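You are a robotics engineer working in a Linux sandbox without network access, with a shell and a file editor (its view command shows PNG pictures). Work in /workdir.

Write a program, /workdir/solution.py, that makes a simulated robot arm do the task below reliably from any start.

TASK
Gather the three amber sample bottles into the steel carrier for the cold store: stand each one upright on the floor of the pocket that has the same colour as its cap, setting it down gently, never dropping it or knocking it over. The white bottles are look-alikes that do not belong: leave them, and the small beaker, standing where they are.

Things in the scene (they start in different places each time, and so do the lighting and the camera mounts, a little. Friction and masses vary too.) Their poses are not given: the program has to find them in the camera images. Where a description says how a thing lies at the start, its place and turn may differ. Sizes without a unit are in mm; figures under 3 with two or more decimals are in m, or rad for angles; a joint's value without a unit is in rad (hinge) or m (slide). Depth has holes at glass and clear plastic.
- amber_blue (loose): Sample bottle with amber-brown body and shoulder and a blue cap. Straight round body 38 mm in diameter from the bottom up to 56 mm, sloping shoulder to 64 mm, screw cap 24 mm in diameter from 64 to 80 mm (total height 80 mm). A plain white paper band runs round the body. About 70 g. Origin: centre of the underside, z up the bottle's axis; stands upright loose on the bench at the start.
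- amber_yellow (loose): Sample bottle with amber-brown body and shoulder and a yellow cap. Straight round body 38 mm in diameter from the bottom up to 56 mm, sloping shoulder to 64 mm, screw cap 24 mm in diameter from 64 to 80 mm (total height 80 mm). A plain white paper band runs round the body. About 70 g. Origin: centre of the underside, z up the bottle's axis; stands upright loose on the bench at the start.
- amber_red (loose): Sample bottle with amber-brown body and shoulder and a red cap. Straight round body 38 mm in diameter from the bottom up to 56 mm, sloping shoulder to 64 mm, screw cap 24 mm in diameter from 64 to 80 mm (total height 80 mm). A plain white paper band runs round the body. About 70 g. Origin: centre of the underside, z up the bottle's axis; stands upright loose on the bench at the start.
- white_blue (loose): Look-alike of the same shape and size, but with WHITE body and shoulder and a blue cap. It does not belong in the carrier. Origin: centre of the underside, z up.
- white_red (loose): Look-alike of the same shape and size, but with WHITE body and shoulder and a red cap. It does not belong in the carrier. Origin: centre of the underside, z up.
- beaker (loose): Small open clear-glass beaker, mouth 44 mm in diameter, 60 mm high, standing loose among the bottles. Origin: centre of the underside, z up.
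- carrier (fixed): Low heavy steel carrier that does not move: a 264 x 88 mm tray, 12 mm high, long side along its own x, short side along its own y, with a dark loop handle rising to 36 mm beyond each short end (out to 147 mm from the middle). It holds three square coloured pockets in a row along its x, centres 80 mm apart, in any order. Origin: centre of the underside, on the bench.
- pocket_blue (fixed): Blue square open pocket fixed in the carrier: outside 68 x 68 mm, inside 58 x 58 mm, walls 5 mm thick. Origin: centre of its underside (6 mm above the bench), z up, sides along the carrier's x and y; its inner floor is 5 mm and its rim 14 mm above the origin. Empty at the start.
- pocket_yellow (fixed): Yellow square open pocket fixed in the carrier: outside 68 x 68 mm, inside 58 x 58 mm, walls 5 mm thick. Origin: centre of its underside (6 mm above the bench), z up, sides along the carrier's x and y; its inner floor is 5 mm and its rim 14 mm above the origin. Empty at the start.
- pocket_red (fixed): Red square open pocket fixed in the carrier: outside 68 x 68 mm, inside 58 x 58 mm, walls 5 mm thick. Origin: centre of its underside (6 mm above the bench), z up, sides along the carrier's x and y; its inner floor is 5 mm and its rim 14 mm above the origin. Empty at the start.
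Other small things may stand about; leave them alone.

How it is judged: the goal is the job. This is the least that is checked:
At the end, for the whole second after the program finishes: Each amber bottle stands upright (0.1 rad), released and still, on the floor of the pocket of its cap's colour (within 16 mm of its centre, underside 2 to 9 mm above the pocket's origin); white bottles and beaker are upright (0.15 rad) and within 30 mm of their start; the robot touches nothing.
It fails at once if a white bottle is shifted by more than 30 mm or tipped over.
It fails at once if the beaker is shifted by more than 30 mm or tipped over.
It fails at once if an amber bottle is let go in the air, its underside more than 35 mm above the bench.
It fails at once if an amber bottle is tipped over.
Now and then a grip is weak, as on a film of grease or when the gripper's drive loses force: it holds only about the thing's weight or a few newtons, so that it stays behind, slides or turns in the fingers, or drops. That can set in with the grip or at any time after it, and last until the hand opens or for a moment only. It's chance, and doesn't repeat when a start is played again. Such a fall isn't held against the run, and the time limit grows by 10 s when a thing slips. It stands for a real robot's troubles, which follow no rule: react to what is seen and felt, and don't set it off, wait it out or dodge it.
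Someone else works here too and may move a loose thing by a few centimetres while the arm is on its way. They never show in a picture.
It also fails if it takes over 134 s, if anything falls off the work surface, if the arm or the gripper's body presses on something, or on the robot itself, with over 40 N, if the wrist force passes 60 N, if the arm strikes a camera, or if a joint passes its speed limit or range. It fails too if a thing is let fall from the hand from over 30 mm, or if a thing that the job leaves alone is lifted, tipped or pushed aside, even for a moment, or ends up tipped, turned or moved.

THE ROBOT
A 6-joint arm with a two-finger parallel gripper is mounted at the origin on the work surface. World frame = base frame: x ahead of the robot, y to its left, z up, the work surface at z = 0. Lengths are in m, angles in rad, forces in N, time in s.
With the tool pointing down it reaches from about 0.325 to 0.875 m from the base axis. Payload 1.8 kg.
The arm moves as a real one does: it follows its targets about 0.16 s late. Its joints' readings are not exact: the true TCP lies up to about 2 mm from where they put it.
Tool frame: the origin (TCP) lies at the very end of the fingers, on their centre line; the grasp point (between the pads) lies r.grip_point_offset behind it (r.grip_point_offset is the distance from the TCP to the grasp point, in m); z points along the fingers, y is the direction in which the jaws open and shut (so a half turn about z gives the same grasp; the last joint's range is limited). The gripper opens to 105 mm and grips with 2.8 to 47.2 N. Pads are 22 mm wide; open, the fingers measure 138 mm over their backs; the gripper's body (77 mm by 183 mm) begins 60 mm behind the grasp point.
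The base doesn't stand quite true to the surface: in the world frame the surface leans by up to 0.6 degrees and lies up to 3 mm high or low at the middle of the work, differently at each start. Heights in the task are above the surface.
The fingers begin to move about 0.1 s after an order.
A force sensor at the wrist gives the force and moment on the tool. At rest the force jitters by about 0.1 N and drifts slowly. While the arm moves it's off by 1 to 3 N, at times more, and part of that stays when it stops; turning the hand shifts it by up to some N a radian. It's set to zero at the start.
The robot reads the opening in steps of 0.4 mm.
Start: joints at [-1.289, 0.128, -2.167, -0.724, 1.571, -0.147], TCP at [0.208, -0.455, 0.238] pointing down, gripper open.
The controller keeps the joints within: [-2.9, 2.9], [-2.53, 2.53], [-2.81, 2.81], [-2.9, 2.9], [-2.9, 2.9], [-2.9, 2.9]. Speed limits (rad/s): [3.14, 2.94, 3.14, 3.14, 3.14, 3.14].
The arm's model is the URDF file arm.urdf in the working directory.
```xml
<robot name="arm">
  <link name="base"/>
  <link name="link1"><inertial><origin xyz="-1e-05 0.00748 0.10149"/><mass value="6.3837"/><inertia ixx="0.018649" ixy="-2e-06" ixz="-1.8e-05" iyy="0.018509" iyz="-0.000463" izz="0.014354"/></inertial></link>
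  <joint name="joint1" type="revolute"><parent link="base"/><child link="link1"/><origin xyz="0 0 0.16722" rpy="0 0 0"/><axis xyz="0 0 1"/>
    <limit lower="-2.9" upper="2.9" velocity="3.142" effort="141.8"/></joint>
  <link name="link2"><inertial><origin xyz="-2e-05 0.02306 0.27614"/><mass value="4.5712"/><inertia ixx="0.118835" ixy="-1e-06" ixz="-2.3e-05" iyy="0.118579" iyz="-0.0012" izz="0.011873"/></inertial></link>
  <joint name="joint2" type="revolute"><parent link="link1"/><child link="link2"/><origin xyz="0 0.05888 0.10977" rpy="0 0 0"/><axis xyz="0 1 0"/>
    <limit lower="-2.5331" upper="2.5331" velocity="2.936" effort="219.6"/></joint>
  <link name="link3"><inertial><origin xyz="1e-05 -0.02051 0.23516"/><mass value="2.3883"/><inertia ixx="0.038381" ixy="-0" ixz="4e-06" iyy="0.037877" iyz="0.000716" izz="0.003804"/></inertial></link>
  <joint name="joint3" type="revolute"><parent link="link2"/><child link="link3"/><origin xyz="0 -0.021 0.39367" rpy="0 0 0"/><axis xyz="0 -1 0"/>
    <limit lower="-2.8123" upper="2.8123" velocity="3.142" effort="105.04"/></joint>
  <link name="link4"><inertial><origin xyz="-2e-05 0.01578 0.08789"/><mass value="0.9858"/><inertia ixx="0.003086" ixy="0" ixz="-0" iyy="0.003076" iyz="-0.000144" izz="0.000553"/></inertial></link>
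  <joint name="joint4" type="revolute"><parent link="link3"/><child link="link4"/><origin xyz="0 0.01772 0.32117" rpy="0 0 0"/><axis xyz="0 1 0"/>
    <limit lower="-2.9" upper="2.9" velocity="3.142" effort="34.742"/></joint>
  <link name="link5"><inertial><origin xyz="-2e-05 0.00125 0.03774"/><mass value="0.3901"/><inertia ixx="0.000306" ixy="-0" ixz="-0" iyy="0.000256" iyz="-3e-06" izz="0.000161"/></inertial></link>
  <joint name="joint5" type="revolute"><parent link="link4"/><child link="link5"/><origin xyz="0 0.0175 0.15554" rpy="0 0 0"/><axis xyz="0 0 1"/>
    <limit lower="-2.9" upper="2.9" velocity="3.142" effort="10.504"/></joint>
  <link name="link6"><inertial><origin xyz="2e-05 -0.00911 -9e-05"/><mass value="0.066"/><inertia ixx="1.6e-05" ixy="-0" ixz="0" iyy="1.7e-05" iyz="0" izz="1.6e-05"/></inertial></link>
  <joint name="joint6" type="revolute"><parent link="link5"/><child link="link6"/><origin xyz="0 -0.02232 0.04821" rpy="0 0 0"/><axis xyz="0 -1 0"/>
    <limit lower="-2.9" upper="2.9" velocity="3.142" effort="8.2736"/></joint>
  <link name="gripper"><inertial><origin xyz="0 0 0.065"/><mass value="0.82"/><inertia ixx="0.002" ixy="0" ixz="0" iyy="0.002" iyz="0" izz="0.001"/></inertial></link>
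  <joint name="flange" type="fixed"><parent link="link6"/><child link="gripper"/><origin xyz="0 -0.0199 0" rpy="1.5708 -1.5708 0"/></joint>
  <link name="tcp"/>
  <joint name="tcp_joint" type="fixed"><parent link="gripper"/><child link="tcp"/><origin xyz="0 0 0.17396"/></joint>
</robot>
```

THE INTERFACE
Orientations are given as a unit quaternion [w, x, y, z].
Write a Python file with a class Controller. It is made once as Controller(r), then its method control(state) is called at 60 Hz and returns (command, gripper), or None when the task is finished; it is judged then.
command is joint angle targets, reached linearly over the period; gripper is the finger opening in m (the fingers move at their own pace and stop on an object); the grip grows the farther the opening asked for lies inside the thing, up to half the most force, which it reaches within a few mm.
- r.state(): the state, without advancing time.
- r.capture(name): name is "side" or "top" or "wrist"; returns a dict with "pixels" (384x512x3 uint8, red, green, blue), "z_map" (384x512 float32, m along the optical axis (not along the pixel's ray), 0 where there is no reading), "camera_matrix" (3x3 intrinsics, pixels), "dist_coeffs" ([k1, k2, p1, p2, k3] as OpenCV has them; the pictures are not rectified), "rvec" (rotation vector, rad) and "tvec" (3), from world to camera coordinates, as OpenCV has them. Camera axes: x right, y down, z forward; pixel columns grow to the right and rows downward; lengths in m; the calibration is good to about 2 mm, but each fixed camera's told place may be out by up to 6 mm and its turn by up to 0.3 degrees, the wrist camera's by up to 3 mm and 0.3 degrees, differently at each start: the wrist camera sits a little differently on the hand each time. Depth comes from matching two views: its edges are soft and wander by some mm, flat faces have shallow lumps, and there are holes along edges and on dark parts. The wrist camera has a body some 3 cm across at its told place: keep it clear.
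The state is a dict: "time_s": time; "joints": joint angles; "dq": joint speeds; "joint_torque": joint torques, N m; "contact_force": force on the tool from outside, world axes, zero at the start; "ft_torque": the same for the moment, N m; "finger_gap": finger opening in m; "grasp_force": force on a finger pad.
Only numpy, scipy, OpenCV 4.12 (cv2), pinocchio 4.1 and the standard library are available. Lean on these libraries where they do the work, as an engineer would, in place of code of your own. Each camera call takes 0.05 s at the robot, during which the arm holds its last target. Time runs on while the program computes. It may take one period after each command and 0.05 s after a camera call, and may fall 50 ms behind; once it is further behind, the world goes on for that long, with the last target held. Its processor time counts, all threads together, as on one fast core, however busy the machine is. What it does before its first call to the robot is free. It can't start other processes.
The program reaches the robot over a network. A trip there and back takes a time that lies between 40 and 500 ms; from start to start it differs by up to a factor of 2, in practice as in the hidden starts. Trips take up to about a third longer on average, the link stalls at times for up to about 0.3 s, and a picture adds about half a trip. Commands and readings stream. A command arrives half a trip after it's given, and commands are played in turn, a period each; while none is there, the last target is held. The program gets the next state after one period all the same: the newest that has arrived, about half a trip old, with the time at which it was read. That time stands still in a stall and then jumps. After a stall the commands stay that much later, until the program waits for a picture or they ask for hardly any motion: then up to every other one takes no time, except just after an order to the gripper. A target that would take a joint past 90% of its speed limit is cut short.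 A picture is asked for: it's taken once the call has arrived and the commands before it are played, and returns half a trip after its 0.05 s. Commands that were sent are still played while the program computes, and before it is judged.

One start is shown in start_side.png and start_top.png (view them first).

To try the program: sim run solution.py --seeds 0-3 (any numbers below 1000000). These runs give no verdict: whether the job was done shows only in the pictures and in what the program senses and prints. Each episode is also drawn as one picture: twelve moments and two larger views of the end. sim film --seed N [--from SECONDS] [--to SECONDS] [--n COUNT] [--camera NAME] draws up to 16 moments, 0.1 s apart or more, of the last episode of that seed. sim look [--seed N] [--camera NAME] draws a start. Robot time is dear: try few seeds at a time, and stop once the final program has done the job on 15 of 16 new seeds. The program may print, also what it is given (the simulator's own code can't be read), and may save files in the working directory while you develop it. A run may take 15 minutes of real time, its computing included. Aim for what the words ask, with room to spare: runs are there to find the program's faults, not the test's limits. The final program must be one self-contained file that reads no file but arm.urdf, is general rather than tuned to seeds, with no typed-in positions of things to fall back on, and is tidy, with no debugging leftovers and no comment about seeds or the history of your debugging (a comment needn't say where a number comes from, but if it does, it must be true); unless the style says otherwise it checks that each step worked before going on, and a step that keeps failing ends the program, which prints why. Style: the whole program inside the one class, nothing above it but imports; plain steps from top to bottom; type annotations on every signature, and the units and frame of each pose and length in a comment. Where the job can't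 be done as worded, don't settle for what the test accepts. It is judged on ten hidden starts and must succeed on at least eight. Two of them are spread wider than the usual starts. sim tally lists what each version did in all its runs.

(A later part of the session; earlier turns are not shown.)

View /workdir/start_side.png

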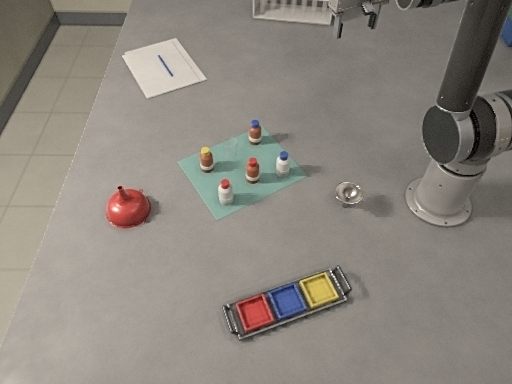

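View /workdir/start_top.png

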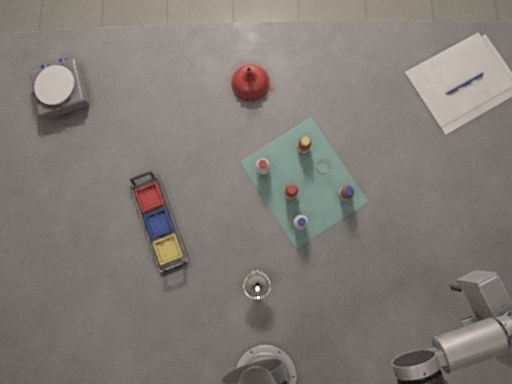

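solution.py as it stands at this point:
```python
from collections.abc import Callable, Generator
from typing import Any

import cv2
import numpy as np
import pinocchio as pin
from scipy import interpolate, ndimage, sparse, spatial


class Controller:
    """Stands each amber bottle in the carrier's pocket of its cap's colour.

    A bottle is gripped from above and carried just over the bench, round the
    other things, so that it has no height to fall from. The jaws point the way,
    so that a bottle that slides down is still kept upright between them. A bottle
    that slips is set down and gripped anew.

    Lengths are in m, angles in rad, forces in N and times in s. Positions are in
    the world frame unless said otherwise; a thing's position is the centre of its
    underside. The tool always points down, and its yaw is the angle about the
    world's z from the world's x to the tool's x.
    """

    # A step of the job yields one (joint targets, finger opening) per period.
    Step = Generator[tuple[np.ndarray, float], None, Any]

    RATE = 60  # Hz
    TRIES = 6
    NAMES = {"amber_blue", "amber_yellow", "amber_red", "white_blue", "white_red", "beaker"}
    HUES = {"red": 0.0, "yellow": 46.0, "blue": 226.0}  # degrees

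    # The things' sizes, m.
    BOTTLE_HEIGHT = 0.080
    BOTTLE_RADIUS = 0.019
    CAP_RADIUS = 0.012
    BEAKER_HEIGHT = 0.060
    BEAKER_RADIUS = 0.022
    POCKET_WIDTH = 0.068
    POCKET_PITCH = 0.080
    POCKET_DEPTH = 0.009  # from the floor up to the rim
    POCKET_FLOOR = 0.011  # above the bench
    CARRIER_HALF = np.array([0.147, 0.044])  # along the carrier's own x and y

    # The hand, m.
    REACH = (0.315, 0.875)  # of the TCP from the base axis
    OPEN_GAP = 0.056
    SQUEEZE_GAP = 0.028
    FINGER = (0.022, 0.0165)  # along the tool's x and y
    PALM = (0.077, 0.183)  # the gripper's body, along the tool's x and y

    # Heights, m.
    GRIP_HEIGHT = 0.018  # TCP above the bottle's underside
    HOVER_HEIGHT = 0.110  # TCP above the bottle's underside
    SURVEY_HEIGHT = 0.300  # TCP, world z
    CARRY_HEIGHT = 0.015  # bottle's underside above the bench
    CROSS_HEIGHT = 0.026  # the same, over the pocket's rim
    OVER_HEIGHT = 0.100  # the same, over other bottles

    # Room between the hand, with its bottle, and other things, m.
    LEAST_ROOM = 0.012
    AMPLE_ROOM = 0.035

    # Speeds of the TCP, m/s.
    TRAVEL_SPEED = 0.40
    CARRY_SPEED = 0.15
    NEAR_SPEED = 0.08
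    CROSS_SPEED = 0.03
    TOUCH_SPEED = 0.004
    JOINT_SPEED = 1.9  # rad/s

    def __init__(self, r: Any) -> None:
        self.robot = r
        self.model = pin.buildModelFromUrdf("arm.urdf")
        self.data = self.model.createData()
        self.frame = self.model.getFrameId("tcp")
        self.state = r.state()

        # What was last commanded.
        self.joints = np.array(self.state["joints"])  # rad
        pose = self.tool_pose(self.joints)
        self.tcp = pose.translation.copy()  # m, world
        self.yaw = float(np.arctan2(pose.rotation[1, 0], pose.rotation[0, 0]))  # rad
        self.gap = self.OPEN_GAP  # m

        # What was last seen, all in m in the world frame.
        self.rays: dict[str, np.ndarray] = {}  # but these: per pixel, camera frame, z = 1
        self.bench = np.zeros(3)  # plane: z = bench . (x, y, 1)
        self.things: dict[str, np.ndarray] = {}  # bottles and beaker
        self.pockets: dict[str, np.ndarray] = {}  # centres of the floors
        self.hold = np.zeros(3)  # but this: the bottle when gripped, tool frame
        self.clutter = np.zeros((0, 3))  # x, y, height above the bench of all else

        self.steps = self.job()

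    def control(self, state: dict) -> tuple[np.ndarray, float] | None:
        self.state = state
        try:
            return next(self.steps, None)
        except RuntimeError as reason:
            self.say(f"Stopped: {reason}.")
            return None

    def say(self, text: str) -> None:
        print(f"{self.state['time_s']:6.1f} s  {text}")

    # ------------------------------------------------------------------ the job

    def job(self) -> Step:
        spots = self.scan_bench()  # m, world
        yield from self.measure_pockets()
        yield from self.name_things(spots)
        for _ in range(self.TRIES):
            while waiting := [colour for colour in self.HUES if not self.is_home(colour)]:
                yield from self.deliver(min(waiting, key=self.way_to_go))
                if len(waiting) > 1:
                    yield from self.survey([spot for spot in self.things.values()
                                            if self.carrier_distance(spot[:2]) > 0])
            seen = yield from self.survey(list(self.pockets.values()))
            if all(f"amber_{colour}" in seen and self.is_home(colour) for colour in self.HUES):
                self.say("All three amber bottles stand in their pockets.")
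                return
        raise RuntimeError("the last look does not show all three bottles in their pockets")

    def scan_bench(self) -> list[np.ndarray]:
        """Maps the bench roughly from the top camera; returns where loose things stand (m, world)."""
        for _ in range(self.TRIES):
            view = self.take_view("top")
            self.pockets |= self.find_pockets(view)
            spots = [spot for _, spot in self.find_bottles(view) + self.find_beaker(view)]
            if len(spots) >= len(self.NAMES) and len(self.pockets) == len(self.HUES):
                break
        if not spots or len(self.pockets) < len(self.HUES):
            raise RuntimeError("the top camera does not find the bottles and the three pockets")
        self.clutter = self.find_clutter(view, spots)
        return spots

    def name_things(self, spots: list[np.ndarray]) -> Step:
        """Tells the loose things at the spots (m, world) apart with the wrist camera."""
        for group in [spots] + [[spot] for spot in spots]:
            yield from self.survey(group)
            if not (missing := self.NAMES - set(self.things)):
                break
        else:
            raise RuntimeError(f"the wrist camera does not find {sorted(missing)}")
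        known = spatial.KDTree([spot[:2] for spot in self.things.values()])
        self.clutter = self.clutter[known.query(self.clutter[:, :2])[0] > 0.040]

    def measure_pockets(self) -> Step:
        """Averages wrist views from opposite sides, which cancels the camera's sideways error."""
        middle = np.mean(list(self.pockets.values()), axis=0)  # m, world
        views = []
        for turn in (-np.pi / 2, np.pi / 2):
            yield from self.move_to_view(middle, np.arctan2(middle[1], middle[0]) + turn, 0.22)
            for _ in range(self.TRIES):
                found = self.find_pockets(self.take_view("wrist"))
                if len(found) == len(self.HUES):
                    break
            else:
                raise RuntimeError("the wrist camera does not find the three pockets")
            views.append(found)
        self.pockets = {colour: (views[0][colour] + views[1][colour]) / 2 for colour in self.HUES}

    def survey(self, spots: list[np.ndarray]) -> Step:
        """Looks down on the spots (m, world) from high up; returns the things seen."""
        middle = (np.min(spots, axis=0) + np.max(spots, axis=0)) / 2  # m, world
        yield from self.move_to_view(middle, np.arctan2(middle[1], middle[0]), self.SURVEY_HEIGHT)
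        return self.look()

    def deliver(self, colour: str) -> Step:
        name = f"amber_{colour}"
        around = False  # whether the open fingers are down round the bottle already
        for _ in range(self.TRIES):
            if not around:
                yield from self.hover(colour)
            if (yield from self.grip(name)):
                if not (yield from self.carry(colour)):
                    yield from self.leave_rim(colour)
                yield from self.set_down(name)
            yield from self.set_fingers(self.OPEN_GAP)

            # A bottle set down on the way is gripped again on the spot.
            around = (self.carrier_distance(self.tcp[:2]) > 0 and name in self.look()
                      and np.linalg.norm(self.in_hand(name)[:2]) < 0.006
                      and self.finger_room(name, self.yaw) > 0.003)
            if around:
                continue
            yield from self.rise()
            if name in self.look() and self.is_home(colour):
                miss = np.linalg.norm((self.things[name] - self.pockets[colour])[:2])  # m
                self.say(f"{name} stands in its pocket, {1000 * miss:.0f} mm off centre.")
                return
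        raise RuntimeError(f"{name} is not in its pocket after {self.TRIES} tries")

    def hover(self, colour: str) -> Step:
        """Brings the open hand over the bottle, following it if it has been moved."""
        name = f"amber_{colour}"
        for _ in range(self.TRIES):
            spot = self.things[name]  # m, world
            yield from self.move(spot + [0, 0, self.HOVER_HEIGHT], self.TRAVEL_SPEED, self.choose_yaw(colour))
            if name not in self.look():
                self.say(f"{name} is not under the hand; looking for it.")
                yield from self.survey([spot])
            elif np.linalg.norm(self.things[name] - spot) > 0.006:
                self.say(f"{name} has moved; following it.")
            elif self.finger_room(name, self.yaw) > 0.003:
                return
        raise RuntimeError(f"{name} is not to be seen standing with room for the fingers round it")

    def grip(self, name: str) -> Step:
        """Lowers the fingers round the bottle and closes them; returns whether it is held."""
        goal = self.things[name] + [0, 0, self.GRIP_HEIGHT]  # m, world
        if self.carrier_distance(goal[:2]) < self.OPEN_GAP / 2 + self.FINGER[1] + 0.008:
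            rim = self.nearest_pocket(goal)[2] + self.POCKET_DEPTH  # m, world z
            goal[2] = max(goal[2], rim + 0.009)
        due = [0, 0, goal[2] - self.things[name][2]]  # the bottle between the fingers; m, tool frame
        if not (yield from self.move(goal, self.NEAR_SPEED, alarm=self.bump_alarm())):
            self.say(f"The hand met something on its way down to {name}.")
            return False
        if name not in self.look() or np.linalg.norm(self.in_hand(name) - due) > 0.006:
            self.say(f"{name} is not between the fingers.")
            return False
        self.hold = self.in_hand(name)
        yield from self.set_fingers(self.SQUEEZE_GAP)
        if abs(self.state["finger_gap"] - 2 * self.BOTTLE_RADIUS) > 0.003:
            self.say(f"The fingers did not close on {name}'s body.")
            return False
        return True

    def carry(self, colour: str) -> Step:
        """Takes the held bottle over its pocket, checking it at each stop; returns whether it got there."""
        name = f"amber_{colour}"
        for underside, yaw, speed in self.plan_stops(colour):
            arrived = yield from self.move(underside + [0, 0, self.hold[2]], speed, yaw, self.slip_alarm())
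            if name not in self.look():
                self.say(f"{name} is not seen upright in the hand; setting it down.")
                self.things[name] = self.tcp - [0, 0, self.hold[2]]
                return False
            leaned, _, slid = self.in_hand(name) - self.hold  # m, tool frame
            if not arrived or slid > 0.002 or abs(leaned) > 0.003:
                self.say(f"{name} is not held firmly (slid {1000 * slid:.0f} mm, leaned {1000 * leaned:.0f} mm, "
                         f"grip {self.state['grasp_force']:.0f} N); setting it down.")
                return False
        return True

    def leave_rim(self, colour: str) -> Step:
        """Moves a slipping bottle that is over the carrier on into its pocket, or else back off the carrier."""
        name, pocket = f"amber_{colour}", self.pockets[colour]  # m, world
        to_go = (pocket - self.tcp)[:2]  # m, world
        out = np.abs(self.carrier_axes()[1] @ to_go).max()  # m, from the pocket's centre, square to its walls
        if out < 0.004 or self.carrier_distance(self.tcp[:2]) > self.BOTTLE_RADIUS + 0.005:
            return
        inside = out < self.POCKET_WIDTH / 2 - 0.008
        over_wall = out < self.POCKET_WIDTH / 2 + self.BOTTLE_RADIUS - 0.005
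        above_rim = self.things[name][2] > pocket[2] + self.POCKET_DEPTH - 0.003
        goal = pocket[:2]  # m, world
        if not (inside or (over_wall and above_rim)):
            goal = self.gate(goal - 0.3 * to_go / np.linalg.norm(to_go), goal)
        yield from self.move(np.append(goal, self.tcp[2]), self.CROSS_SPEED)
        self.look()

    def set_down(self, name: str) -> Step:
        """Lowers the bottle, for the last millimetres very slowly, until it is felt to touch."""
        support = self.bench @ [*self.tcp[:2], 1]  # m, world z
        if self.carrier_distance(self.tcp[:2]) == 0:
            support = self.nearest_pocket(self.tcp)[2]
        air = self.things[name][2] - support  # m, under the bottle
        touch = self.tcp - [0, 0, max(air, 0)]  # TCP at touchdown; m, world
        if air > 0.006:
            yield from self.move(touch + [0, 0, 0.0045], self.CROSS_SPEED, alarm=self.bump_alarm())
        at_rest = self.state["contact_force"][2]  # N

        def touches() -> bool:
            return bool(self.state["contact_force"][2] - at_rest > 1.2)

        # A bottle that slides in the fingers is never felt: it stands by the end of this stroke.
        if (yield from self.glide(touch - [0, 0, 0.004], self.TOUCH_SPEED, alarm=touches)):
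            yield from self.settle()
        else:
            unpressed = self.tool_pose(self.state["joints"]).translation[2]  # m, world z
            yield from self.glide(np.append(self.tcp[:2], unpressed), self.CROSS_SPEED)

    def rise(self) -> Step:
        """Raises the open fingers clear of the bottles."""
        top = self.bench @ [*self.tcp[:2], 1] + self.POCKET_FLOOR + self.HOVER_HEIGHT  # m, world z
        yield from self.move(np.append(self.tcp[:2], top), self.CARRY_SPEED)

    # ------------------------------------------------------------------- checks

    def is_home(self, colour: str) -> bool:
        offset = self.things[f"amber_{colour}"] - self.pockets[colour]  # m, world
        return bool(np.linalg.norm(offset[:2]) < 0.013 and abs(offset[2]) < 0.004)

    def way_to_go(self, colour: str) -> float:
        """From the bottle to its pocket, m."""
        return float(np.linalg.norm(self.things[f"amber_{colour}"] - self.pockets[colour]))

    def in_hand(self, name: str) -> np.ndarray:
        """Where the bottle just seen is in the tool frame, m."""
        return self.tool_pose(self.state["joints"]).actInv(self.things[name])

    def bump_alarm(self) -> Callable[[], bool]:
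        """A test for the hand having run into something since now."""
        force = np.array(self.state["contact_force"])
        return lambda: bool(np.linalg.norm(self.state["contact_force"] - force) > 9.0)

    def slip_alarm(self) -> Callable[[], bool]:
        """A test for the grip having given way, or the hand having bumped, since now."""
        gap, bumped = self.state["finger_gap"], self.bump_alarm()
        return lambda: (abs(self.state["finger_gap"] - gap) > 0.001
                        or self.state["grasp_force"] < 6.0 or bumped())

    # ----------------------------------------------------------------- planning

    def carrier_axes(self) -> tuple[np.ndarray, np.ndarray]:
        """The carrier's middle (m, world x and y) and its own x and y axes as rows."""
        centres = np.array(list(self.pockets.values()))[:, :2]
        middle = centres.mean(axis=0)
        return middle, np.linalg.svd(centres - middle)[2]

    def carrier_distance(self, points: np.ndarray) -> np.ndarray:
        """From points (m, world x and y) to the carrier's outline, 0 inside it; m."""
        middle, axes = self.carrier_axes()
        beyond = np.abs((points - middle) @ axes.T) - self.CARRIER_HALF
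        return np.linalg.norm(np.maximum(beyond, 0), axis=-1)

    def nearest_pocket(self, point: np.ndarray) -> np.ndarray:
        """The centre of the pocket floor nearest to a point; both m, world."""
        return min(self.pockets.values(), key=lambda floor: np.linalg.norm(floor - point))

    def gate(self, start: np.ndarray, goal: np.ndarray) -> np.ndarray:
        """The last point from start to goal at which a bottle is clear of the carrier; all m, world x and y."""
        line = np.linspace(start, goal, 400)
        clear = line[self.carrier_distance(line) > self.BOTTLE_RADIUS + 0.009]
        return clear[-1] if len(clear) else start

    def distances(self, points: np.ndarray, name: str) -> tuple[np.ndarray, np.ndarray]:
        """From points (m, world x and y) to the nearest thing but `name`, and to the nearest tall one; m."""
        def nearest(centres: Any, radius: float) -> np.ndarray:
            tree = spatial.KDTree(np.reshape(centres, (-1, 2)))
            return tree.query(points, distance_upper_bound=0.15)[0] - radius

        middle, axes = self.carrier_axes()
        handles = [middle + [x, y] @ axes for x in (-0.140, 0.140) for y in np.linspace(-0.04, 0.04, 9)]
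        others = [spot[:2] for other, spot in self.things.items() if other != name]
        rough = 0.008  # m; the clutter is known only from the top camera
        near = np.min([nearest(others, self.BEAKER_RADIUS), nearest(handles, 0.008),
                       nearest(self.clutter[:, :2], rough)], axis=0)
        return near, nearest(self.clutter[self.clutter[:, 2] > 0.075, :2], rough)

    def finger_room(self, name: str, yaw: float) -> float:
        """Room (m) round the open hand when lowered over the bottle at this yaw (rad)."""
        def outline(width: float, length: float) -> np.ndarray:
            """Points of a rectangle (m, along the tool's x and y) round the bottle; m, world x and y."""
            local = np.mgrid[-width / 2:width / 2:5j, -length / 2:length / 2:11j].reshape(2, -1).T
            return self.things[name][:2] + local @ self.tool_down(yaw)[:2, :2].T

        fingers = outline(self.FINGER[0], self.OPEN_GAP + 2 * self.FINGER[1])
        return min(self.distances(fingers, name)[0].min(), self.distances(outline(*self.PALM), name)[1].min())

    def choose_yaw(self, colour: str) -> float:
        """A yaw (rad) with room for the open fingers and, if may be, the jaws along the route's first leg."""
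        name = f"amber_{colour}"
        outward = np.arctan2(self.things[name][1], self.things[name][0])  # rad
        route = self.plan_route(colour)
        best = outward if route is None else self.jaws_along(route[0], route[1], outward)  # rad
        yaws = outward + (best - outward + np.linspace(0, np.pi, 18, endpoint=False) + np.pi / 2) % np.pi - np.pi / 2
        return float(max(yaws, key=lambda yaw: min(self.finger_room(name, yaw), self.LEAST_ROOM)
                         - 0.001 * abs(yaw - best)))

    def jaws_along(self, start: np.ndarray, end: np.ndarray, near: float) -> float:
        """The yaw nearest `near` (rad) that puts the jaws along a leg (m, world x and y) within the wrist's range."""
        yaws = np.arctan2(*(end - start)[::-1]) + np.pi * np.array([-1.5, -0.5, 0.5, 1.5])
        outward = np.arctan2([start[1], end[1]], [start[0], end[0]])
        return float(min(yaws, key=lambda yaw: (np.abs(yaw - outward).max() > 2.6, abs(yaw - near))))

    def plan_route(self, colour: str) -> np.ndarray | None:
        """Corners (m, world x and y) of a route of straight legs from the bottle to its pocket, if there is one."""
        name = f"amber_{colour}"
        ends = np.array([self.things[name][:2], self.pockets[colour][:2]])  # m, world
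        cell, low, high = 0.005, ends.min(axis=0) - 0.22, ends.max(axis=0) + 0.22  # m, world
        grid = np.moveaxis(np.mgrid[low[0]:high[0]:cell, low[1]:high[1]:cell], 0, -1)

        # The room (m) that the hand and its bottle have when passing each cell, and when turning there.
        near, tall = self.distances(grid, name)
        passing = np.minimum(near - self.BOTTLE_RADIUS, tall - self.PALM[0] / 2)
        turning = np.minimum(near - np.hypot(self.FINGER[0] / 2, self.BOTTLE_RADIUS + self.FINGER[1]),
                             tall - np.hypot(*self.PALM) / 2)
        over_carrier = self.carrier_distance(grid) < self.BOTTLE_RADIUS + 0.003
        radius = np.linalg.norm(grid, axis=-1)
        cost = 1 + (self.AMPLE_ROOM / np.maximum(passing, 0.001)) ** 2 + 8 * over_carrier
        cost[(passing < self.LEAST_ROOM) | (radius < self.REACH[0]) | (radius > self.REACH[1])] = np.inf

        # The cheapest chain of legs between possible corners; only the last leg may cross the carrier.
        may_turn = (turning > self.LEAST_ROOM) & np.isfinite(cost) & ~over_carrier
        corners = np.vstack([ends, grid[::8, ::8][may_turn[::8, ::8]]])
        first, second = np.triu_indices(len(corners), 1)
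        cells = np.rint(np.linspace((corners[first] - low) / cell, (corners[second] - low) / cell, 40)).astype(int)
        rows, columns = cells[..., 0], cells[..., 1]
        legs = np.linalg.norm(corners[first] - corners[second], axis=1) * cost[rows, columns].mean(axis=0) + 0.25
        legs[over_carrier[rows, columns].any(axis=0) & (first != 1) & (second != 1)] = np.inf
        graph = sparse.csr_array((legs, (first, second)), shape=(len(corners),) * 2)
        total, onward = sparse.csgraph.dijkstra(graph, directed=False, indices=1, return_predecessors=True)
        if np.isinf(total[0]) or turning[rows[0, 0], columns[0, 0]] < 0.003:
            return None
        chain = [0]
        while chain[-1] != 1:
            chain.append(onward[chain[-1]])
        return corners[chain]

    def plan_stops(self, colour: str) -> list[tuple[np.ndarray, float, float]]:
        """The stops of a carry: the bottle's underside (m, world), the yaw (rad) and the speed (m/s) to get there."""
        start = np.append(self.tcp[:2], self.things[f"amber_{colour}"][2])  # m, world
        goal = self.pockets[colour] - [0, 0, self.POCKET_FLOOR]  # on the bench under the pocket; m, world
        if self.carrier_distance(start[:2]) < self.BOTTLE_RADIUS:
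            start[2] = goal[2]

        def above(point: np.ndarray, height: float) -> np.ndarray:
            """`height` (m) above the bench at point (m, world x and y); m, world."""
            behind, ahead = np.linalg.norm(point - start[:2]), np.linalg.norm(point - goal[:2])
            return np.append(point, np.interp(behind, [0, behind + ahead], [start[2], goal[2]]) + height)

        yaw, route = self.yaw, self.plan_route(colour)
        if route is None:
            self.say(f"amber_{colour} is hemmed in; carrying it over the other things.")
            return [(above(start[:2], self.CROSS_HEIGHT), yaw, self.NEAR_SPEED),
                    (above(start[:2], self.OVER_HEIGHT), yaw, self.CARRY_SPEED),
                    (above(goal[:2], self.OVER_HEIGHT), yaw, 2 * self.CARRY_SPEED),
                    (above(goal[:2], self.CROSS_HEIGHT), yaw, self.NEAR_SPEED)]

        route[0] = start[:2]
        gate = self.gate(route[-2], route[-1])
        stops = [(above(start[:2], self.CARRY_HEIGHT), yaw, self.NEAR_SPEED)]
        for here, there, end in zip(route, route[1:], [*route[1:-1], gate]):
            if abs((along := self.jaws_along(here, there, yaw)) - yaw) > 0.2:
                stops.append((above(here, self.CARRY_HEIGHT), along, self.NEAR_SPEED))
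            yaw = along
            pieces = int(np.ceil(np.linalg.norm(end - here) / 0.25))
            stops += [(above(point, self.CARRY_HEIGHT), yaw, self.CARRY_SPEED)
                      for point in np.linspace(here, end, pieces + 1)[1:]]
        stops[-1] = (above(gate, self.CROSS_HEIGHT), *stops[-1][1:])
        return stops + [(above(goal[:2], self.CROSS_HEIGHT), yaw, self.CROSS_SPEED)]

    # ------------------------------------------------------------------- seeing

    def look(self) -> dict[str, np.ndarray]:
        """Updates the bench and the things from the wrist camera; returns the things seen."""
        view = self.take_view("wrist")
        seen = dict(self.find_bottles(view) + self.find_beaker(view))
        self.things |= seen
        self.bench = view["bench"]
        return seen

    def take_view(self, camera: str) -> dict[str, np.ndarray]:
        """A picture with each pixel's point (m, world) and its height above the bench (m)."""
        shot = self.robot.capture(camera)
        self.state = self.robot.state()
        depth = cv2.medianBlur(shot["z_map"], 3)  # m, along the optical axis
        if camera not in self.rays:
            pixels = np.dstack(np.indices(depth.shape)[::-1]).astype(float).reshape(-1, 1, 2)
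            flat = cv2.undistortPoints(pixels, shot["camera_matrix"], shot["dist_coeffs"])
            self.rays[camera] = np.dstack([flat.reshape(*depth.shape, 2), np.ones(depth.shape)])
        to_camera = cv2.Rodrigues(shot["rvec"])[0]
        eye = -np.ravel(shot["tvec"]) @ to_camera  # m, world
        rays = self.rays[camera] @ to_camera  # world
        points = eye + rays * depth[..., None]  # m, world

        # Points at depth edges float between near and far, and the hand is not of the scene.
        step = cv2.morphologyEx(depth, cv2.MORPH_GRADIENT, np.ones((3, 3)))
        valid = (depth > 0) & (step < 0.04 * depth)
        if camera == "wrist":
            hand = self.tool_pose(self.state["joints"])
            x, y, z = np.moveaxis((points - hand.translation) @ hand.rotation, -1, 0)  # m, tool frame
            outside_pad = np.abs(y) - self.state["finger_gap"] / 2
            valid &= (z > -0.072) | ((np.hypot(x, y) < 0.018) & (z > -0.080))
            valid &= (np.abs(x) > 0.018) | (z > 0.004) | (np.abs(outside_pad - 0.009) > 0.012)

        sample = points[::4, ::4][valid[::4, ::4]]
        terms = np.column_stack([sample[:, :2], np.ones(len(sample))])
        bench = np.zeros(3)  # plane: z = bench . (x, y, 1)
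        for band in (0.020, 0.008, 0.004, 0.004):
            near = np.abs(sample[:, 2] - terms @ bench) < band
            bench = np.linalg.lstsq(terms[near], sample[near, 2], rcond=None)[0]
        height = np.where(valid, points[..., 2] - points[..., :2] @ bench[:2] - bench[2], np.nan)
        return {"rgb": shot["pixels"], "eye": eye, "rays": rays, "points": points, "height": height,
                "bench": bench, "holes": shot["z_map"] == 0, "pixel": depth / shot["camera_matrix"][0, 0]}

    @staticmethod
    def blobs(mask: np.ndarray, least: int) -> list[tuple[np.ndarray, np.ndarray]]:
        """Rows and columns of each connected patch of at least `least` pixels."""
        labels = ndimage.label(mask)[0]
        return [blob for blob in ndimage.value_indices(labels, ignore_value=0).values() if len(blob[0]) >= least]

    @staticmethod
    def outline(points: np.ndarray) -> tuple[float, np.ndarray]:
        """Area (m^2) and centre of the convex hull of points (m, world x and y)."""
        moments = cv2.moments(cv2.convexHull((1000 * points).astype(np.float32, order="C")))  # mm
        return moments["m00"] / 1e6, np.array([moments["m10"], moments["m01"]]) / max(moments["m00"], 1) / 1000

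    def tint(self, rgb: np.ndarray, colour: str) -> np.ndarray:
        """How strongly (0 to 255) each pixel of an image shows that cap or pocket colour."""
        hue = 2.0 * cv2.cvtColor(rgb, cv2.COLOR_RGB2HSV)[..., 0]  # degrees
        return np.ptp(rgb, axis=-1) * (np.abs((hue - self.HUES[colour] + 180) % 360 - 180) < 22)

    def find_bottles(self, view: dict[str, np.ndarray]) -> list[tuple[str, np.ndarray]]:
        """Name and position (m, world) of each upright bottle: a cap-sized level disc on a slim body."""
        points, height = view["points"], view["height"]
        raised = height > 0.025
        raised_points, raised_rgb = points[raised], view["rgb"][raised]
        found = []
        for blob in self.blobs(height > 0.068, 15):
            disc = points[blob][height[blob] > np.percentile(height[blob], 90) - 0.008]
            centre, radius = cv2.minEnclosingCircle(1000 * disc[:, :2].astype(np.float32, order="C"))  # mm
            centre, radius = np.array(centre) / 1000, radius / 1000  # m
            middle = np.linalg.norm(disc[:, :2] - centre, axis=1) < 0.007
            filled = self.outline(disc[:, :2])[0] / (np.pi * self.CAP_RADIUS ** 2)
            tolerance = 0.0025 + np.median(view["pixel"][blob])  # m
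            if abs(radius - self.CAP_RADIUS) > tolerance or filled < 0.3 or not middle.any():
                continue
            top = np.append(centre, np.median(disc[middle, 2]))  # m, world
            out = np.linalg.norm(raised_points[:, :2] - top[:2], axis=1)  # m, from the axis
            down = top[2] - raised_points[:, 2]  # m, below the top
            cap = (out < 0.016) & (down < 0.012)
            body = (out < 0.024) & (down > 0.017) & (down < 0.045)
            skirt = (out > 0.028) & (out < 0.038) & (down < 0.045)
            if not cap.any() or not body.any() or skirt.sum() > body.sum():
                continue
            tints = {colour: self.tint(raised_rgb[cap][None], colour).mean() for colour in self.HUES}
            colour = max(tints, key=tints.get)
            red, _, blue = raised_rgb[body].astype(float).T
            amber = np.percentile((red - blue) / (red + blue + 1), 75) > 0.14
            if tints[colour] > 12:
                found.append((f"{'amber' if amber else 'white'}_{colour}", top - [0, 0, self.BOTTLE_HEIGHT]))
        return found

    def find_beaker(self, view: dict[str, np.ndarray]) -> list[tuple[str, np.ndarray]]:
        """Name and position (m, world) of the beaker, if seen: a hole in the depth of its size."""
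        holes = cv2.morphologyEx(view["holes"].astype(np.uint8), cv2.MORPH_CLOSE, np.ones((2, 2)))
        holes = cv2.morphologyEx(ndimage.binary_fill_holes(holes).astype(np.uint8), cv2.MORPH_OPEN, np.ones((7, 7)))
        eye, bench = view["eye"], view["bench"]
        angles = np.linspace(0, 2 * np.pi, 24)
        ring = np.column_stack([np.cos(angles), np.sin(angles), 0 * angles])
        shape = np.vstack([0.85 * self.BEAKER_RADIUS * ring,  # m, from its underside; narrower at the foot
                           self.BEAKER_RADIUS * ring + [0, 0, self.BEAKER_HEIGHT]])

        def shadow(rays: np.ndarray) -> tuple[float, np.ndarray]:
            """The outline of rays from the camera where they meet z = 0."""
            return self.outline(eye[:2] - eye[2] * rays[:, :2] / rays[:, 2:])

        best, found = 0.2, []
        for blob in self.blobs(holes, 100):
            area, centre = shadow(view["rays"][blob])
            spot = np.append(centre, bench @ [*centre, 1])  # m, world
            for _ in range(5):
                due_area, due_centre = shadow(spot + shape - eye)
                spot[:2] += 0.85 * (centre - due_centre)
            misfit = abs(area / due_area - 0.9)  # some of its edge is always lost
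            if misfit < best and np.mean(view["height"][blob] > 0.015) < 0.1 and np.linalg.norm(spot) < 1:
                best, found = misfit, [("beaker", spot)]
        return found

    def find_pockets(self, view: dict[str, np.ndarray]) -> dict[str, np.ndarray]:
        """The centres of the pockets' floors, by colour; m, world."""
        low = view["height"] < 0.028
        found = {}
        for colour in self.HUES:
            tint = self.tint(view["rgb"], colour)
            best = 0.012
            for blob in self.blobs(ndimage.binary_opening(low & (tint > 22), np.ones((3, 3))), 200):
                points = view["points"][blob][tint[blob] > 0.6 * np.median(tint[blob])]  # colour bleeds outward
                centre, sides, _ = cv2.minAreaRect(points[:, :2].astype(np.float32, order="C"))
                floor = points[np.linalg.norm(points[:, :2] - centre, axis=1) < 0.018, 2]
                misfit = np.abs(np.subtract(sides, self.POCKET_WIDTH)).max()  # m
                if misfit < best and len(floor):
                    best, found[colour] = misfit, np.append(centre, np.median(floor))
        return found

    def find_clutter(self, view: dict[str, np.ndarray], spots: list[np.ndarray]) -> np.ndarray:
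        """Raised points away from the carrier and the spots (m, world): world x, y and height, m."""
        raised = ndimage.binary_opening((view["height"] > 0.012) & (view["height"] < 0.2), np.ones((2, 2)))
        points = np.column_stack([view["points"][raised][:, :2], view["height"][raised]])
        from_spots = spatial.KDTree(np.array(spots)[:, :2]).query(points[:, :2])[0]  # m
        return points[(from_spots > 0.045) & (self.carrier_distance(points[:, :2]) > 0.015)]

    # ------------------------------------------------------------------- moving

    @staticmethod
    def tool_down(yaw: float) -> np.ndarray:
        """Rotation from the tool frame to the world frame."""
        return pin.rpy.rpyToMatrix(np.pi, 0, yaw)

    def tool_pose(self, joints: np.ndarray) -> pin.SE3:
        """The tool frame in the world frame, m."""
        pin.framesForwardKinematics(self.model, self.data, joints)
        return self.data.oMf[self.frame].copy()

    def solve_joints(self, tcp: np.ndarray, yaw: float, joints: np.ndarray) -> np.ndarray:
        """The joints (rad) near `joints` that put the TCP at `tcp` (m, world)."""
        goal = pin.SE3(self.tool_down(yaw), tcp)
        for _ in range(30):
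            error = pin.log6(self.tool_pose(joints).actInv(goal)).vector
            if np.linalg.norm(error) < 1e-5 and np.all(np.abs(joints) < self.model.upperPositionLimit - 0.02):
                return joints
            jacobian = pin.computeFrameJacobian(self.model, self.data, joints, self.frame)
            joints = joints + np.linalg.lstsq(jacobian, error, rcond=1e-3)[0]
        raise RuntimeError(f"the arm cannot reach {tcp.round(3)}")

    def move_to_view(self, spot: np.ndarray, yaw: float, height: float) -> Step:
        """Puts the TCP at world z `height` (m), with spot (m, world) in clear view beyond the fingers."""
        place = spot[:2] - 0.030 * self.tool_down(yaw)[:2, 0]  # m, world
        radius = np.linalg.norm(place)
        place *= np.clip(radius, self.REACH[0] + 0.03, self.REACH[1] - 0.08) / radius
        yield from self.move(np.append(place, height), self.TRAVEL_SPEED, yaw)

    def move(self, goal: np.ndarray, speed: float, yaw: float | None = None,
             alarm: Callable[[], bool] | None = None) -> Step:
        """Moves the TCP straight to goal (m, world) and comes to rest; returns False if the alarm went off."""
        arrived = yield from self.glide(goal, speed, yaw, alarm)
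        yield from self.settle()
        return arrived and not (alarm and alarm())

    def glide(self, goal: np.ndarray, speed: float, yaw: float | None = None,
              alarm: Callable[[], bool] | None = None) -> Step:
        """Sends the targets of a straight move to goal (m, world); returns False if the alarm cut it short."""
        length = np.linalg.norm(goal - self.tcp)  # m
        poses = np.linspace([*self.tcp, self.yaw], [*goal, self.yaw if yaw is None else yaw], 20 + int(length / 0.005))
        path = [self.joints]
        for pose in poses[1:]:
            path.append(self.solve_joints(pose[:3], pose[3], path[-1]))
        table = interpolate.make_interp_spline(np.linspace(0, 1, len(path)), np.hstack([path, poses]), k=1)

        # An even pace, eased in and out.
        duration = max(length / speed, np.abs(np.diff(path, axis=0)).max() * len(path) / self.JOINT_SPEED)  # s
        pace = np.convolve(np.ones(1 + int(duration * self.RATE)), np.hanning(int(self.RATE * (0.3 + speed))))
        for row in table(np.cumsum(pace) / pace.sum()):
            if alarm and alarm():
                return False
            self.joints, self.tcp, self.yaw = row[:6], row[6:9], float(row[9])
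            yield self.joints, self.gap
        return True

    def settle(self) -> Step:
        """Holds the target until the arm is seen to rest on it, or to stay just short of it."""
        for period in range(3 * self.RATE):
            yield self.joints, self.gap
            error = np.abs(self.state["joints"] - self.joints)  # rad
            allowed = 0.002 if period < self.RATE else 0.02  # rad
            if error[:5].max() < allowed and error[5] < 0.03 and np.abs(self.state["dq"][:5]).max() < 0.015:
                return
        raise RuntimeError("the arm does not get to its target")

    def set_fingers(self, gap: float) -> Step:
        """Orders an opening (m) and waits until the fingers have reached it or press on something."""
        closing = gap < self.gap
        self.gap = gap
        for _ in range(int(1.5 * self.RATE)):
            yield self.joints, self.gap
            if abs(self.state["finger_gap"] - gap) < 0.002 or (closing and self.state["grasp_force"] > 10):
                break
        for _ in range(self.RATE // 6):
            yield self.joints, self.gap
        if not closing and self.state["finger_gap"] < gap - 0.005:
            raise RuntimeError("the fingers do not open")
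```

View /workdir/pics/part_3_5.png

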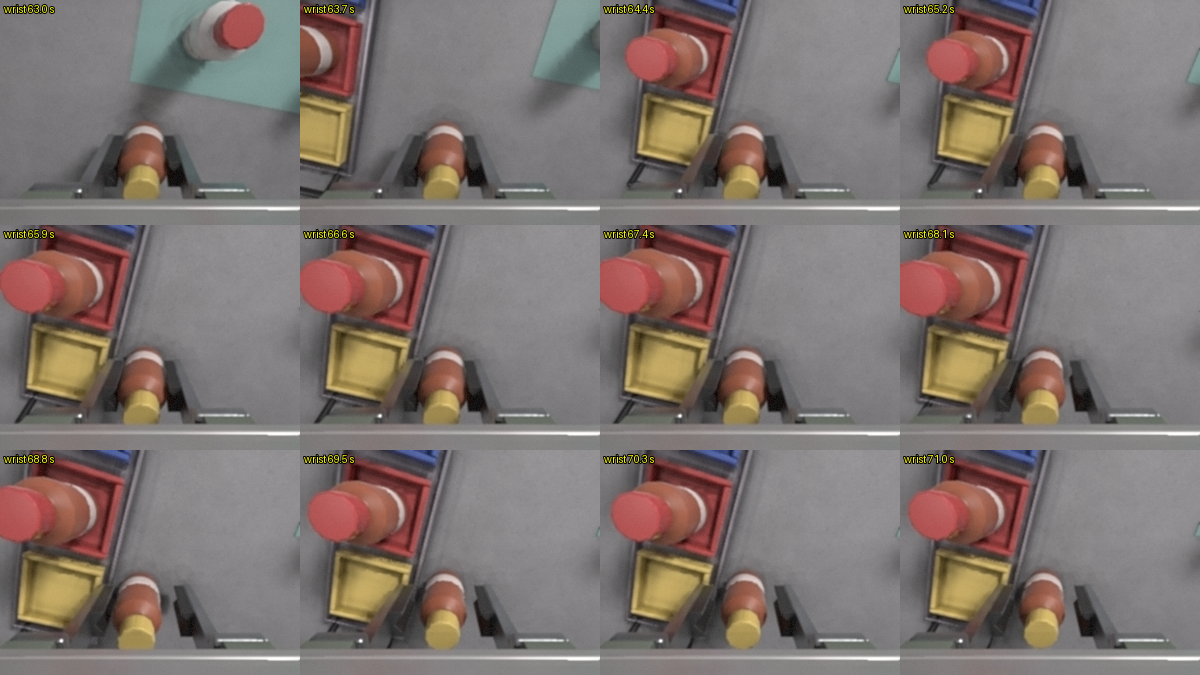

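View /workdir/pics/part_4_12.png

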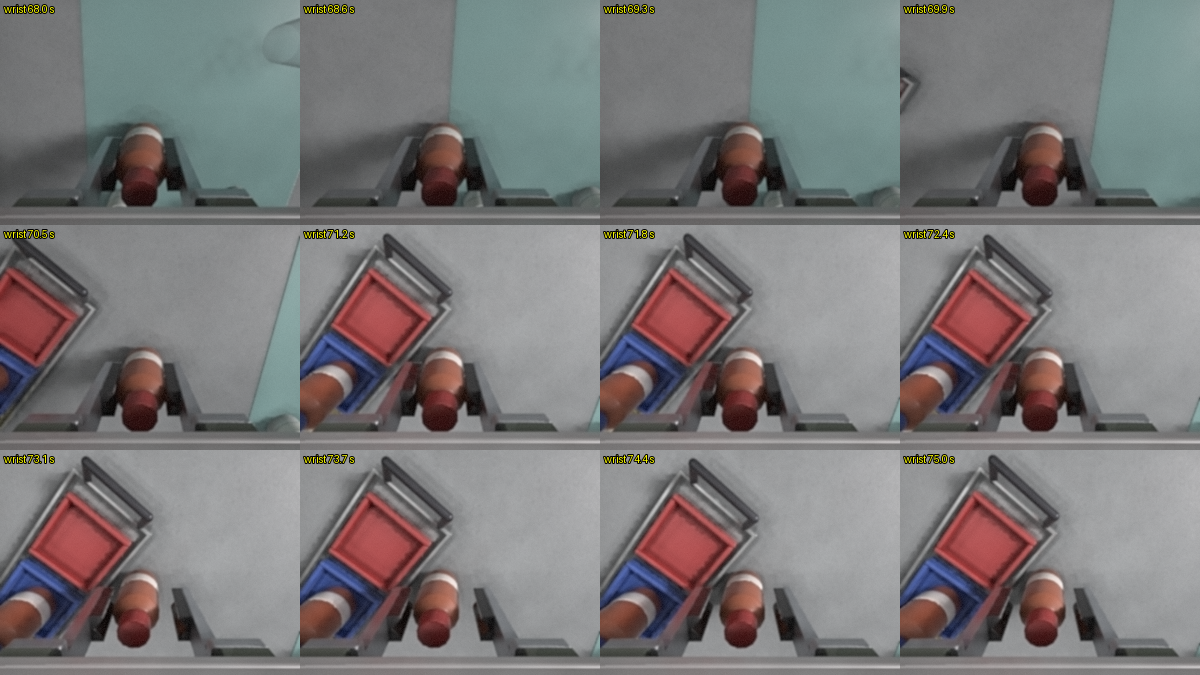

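```bash
cd /workdir; python3 - <<'E'
exec(open('dev/ed.py').read())
sub('GRIP_HEIGHT = 0.018  # TCP above the bottle\'s underside','GRIP_HEIGHT = 0.028  # TCP above the bottle\'s underside; clears a rim beside the bottle')
rep('        goal = self.things[name] + [0, 0, self.GRIP_HEIGHT]','        if not (yield from self.move(goal','''        goal = self.things[name] + [0, 0, self.GRIP_HEIGHT]  # m, world
''')
sub('np.linalg.norm(self.in_hand(name) - due) > 0.006','np.linalg.norm(self.in_hand(name) - [0, 0, self.GRIP_HEIGHT]) > 0.006')
sub('self.clutter[:, 2] > 0.075','self.clutter[:, 2] > 0.080')
rep('        for underside, yaw, speed in self.plan_stops','    def leave_rim','''        below = self.hold[2]  # m, from the TCP down to the bottle's underside
        for underside, yaw, speed in self.plan_stops(colour):
            arrived = yield from self.move(underside + [0, 0, below], speed, yaw, self.slip_alarm())
            self.things[name] = self.tcp - [0, 0, below]
            if name not in self.look():
                self.say(f"{name} is not seen upright in the hand; setting it down.")
                return False
            below = self.in_hand(name)[2]
            leaned, _, slid = self.in_hand(name) - self.hold  # m, tool frame
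            if not arrived or slid > 0.004 or abs(leaned) > 0.004:
                self.say(f"{name} is not held firmly (slid {1000 * slid:.0f} mm, leaned {1000 * leaned:.0f} mm, "
                         f"grip {self.state['grasp_force']:.0f} N); setting it down.")
                return False
        return True

''')
rep('    def set_down','    def rise','''    def set_down(self, name: str) -> Step:
        """Lowers the bottle, for the last millimetres very slowly, until it is felt or seen to stand."""
        support = self.bench @ [*self.tcp[:2], 1]  # m, world z
        if self.carrier_distance(self.tcp[:2]) == 0:
            support = min(self.pockets.values(), key=lambda floor: np.linalg.norm(floor - self.tcp))[2]
        for _ in range(self.TRIES):
            air = self.things[name][2] - support  # m, under the bottle
            touch = self.tcp - [0, 0, max(air, 0)]  # TCP at touchdown; m, world
            if air > 0.006:
                yield from self.move(touch + [0, 0, 0.004], self.CROSS_SPEED, alarm=self.bump_alarm())
            if not (yield from self.glide(touch - [0, 0, 0.004], self.TOUCH_SPEED, alarm=self.touch_alarm())):
                unpressed = self.tool_pose(self.state["joints"]).translation[2]  # m, world z
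                yield from self.glide(np.append(self.tcp[:2], unpressed), self.CROSS_SPEED)
                return

            # A bottle that slides in the fingers is not felt to touch.
            yield from self.settle()
            if name not in self.look() or self.things[name][2] < support + 0.003:
                return
        raise RuntimeError(f"{name} does not come to stand")

''')
rep('    def nearest_pocket','    def gate','')
sub('''    def bump_alarm''','''    def touch_alarm(self) -> Callable[[], bool]:
        """A test, for slow moves, for the hand having been pushed upward since now."""
        force = self.state["contact_force"][2]  # N
        return lambda: bool(self.state["contact_force"][2] - force > 1.2)

    def bump_alarm''')
sub('''        stops[-1] = (above(gate, self.CROSS_HEIGHT), *stops[-1][1:])
        return stops + [(above(goal[:2], self.CROSS_HEIGHT), yaw, self.CROSS_SPEED)]''','''        return stops + [(above(gate, self.CROSS_HEIGHT), yaw, self.NEAR_SPEED),
                        (above(goal[:2], self.CROSS_HEIGHT), yaw, self.CROSS_SPEED)]''')
rep('        seen = dict(self.find_bottles','        self.bench = view','''        sightings = self.find_bottles(view) + self.find_beaker(view)

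        # Of two sightings of a thing, the one nearer to where it was counts.
        sightings.sort(key=lambda pair: -np.linalg.norm(pair[1] - self.things.get(pair[0], pair[1])))
        seen = dict(sightings)

        # A sighting on top of another thing is that thing misread.
        unseen = [spot for name, spot in self.things.items() if name not in seen]
        seen = {name: spot for name, spot in seen.items()
                if all(np.linalg.norm((spot - other)[:2]) > 0.030 for other in unseen)}
        self.things |= seen
''')
rep('        for blob in self.blobs(height > 0.068, 15):','            out = np.linalg.norm(raised_points','''        for blob in self.blobs(height > 0.068, 15):
            disc = points[blob][height[blob] > np.percentile(height[blob], 90) - 0.008]  # m, world
            top = self.fit_cap(disc, np.median(view["pixel"][blob]))  # m, world
            if top is None:
                continue
''')
sub('''    def find_bottles(self''','''    def fit_cap(self, disc: np.ndarray, pixel: float) -> np.ndarray | None:
        """The centre of a cap's top, if points (both m, world) seen at this pixel size (m) are one."""
        centre, radius = cv2.minEnclosingCircle(1000 * disc[:, :2].astype(np.float32, order="C"))  # mm
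        centre, radius = np.array(centre) / 1000, radius / 1000  # m
        filled = self.outline(disc[:, :2])[0] / (np.pi * self.CAP_RADIUS ** 2)
        middle = disc[np.linalg.norm(disc[:, :2] - centre, axis=1) < 0.008]
        if abs(radius - self.CAP_RADIUS) > 0.0025 + pixel or filled < 0.3 or len(middle) < 6:
            return None
        terms = np.column_stack([middle[:, :2] - centre, np.ones(len(middle))])
        *slope, level = np.linalg.lstsq(terms, middle[:, 2], rcond=None)[0]
        self.dbg.append(np.hypot(*slope))
        return np.append(centre, level) if np.hypot(*slope) < 0.45 + 150 * pixel else None

    def find_bottles(self''')
save()
E
cat > dev/t.py <<'E'
import pickle,glob,sys,time,numpy as np,cv2
sys.path.insert(0,'.')
from solution import Controller
np.set_printoptions(precision=1,suppress=True,linewidth=200)
class R:
    def state(s): return s.c['state']
    def capture(s,n): return s.c
sl=[];am={'a':[],'w':[]}
for fn in sorted(glob.glob('dev/log/*[0-9][0-9][0-9].pkl'))+sorted(glob.glob('dev/data/s*')):
    D=pickle.load(open(fn,'rb')); caps=D[0]; r=R(); r.c=caps[0]; k=Controller(r); k.dbg=[]
    v=k.take_view('top'); top=k.find_bottles(v)+k.find_beaker(v); o=[fn,len(top),np.round(k.dbg,1)*10]
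    if 'log' in fn:
        first=D[2][0][3]; o.append({n:int(1e3*min(np.linalg.norm((p-q)[:2]) for _,q in top)) for n,p in first.items()})
        odd=[]
        for c in caps[1:]:
            r.c=c; k.dbg=[]; v=k.take_view('wrist'); f=k.find_bottles(v); sl+=k.dbg
            if len(f)!=len(dict(f)): odd.append(c['state']['time_s'])
            for n,p in f:
                P=v['points']; out=np.linalg.norm(P[...,:2]-p[:2],axis=-1); dn=p[2]+.08-P[...,2]
                b=(out<.024)&(dn>.017)&(dn<.045)&(v['height']>.025); R_,_,B=v['rgb'][b].astype(float).T
                am[n[0]].append(np.percentile((R_-B)/(R_+B+1),75))
        o.append(odd)
    print(*o)
print(np.sort(sl)[-25:]*100, [(x,np.sort(y)[:5]*100,np.sort(y)[-5:]*100) for x,y in am.items()])
E
python3 dev/t.py
```

```text
dev/log/28658.pkl 6 [ 1.  4.  2.  2.  2.  2. 16.] {'amber_blue': 1, 'white_red': 0, 'amber_yellow': 1, 'amber_red': 1, 'white_blue': 2, 'beaker': 3} []
dev/log/35669.pkl 6 [2. 1. 3. 2. 3. 1. 3.] {'amber_yellow': 3, 'amber_blue': 1, 'amber_red': 5, 'white_blue': 3, 'white_red': 3, 'beaker': 5} []
dev/log/41366.pkl 6 [ 2.  1.  2.  2.  2.  3.  1.  1. 14. 11.] {'amber_red': 4, 'amber_blue': 3, 'white_red': 1, 'amber_yellow': 3, 'white_blue': 5, 'beaker': 6} []
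dev/log/50219.pkl 6 [3. 2. 2. 1. 3.] {'amber_blue': 4, 'amber_red': 5, 'amber_yellow': 5, 'white_red': 4, 'white_blue': 7, 'beaker': 1} []
dev/log/57171.pkl 6 [2. 2. 3. 1. 1. 1.] {'white_blue': 4, 'white_red': 9, 'amber_blue': 6, 'amber_yellow': 7, 'amber_red': 10, 'beaker': 6} []
dev/log/57192.pkl 6 [1. 3. 3. 1. 4. 2.] {'amber_yellow': 5, 'amber_blue': 1, 'amber_red': 4, 'white_blue': 6, 'white_red': 2, 'beaker': 3} []
dev/log/61639.pkl 6 [ 1.  7.  2.  2.  2.  3.  2. 13.] {'white_blue': 8, 'amber_yellow': 6, 'amber_red': 8, 'amber_blue': 7, 'white_red': 7, 'beaker': 5} []
dev/log/68154.pkl 6 [3. 2. 3. 1. 4. 1. 1.] {'amber_blue': 8, 'amber_red': 6, 'amber_yellow': 10, 'white_blue': 10, 'white_red': 9, 'beaker': 5} []
dev/log/76332.pkl 6 [ 2.  2.  3.  3.  1. 19.] {'amber_yellow': 8, 'amber_red': 4, 'white_red': 5, 'white_blue': 6, 'amber_blue': 9, 'beaker': 8} []
dev/log/79154.pkl 6 [3. 1. 1. 2. 2. 1. 2.] {'amber_red': 8, 'white_blue': 3, 'amber_blue': 0, 'amber_yellow': 0, 'white_red': 1, 'beaker': 5} []
dev/log/87338.pkl 6 [ 4.  2.  2.  2.  2.  1. 14.] {'amber_red': 5, 'white_red': 3, 'amber_blue': 7, 'amber_yellow': 5, 'white_blue': 5, 'beaker': 5} []
dev/log/89085.pkl 6 [1. 5. 2. 2. 1. 1. 2.] {'white_red': 2, 'amber_red': 2, 'amber_blue': 5, 'white_blue': 1, 'amber_yellow': 3, 'beaker': 1} []
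dev/data/s16611.pkl 6 [ 1.  7.  2.  2.  2.  3.  2. 13.]
dev/data/s39027.pkl 6 [ 2.  1.  2.  2.  2.  3.  1.  1. 14. 11.]
dev/data/s40576.pkl 6 [2. 1. 3. 2. 3. 1. 3.]
dev/data/s41381.pkl 6 [1. 3. 3. 1. 4. 2.]
dev/data/s45034.pkl 6 [3. 2. 2. 1. 3.]
dev/data/s57003.pkl 6 [ 1.  4.  0.  0.  2.  1. 11.]
dev/data/s60913.pkl 6 [3. 1. 1. 2. 2. 1. 2.]
dev/data/s71112.pkl 6 [ 4.  2.  2.  2.  2.  1. 14.]
dev/data/s75285.pkl 6 [ 1.  1.  1.  1.  1.  2.  3. 15.]
dev/data/s78167.pkl 6 [3. 2. 3. 1. 4. 1. 1.]
dev/data/s92572.pkl 6 [ 1.  4.  2.  2.  2.  2. 16.]
dev/data/s98506.pkl 6 [1. 5. 2. 2. 1. 1. 2.]
[  7.1   7.1   7.6   7.6   7.6   7.8   8.    8.5   9.    9.1   9.4  11.9  14.7  26.8  33.2  36.3  36.9  51.9  64.1  64.5  76.5  98.8 108.7 145.  195.9] [('a', array([14.8, 18.3, 18.6, 18.6, 18.7]), array([38.4, 38.5, 38.8, 41.5, 42.5])), ('w', array([0. , 0.3, 0.3, 0.5, 0.5]), array([2.8, 2.9, 4.2, 4.3, 5.4]))]
```

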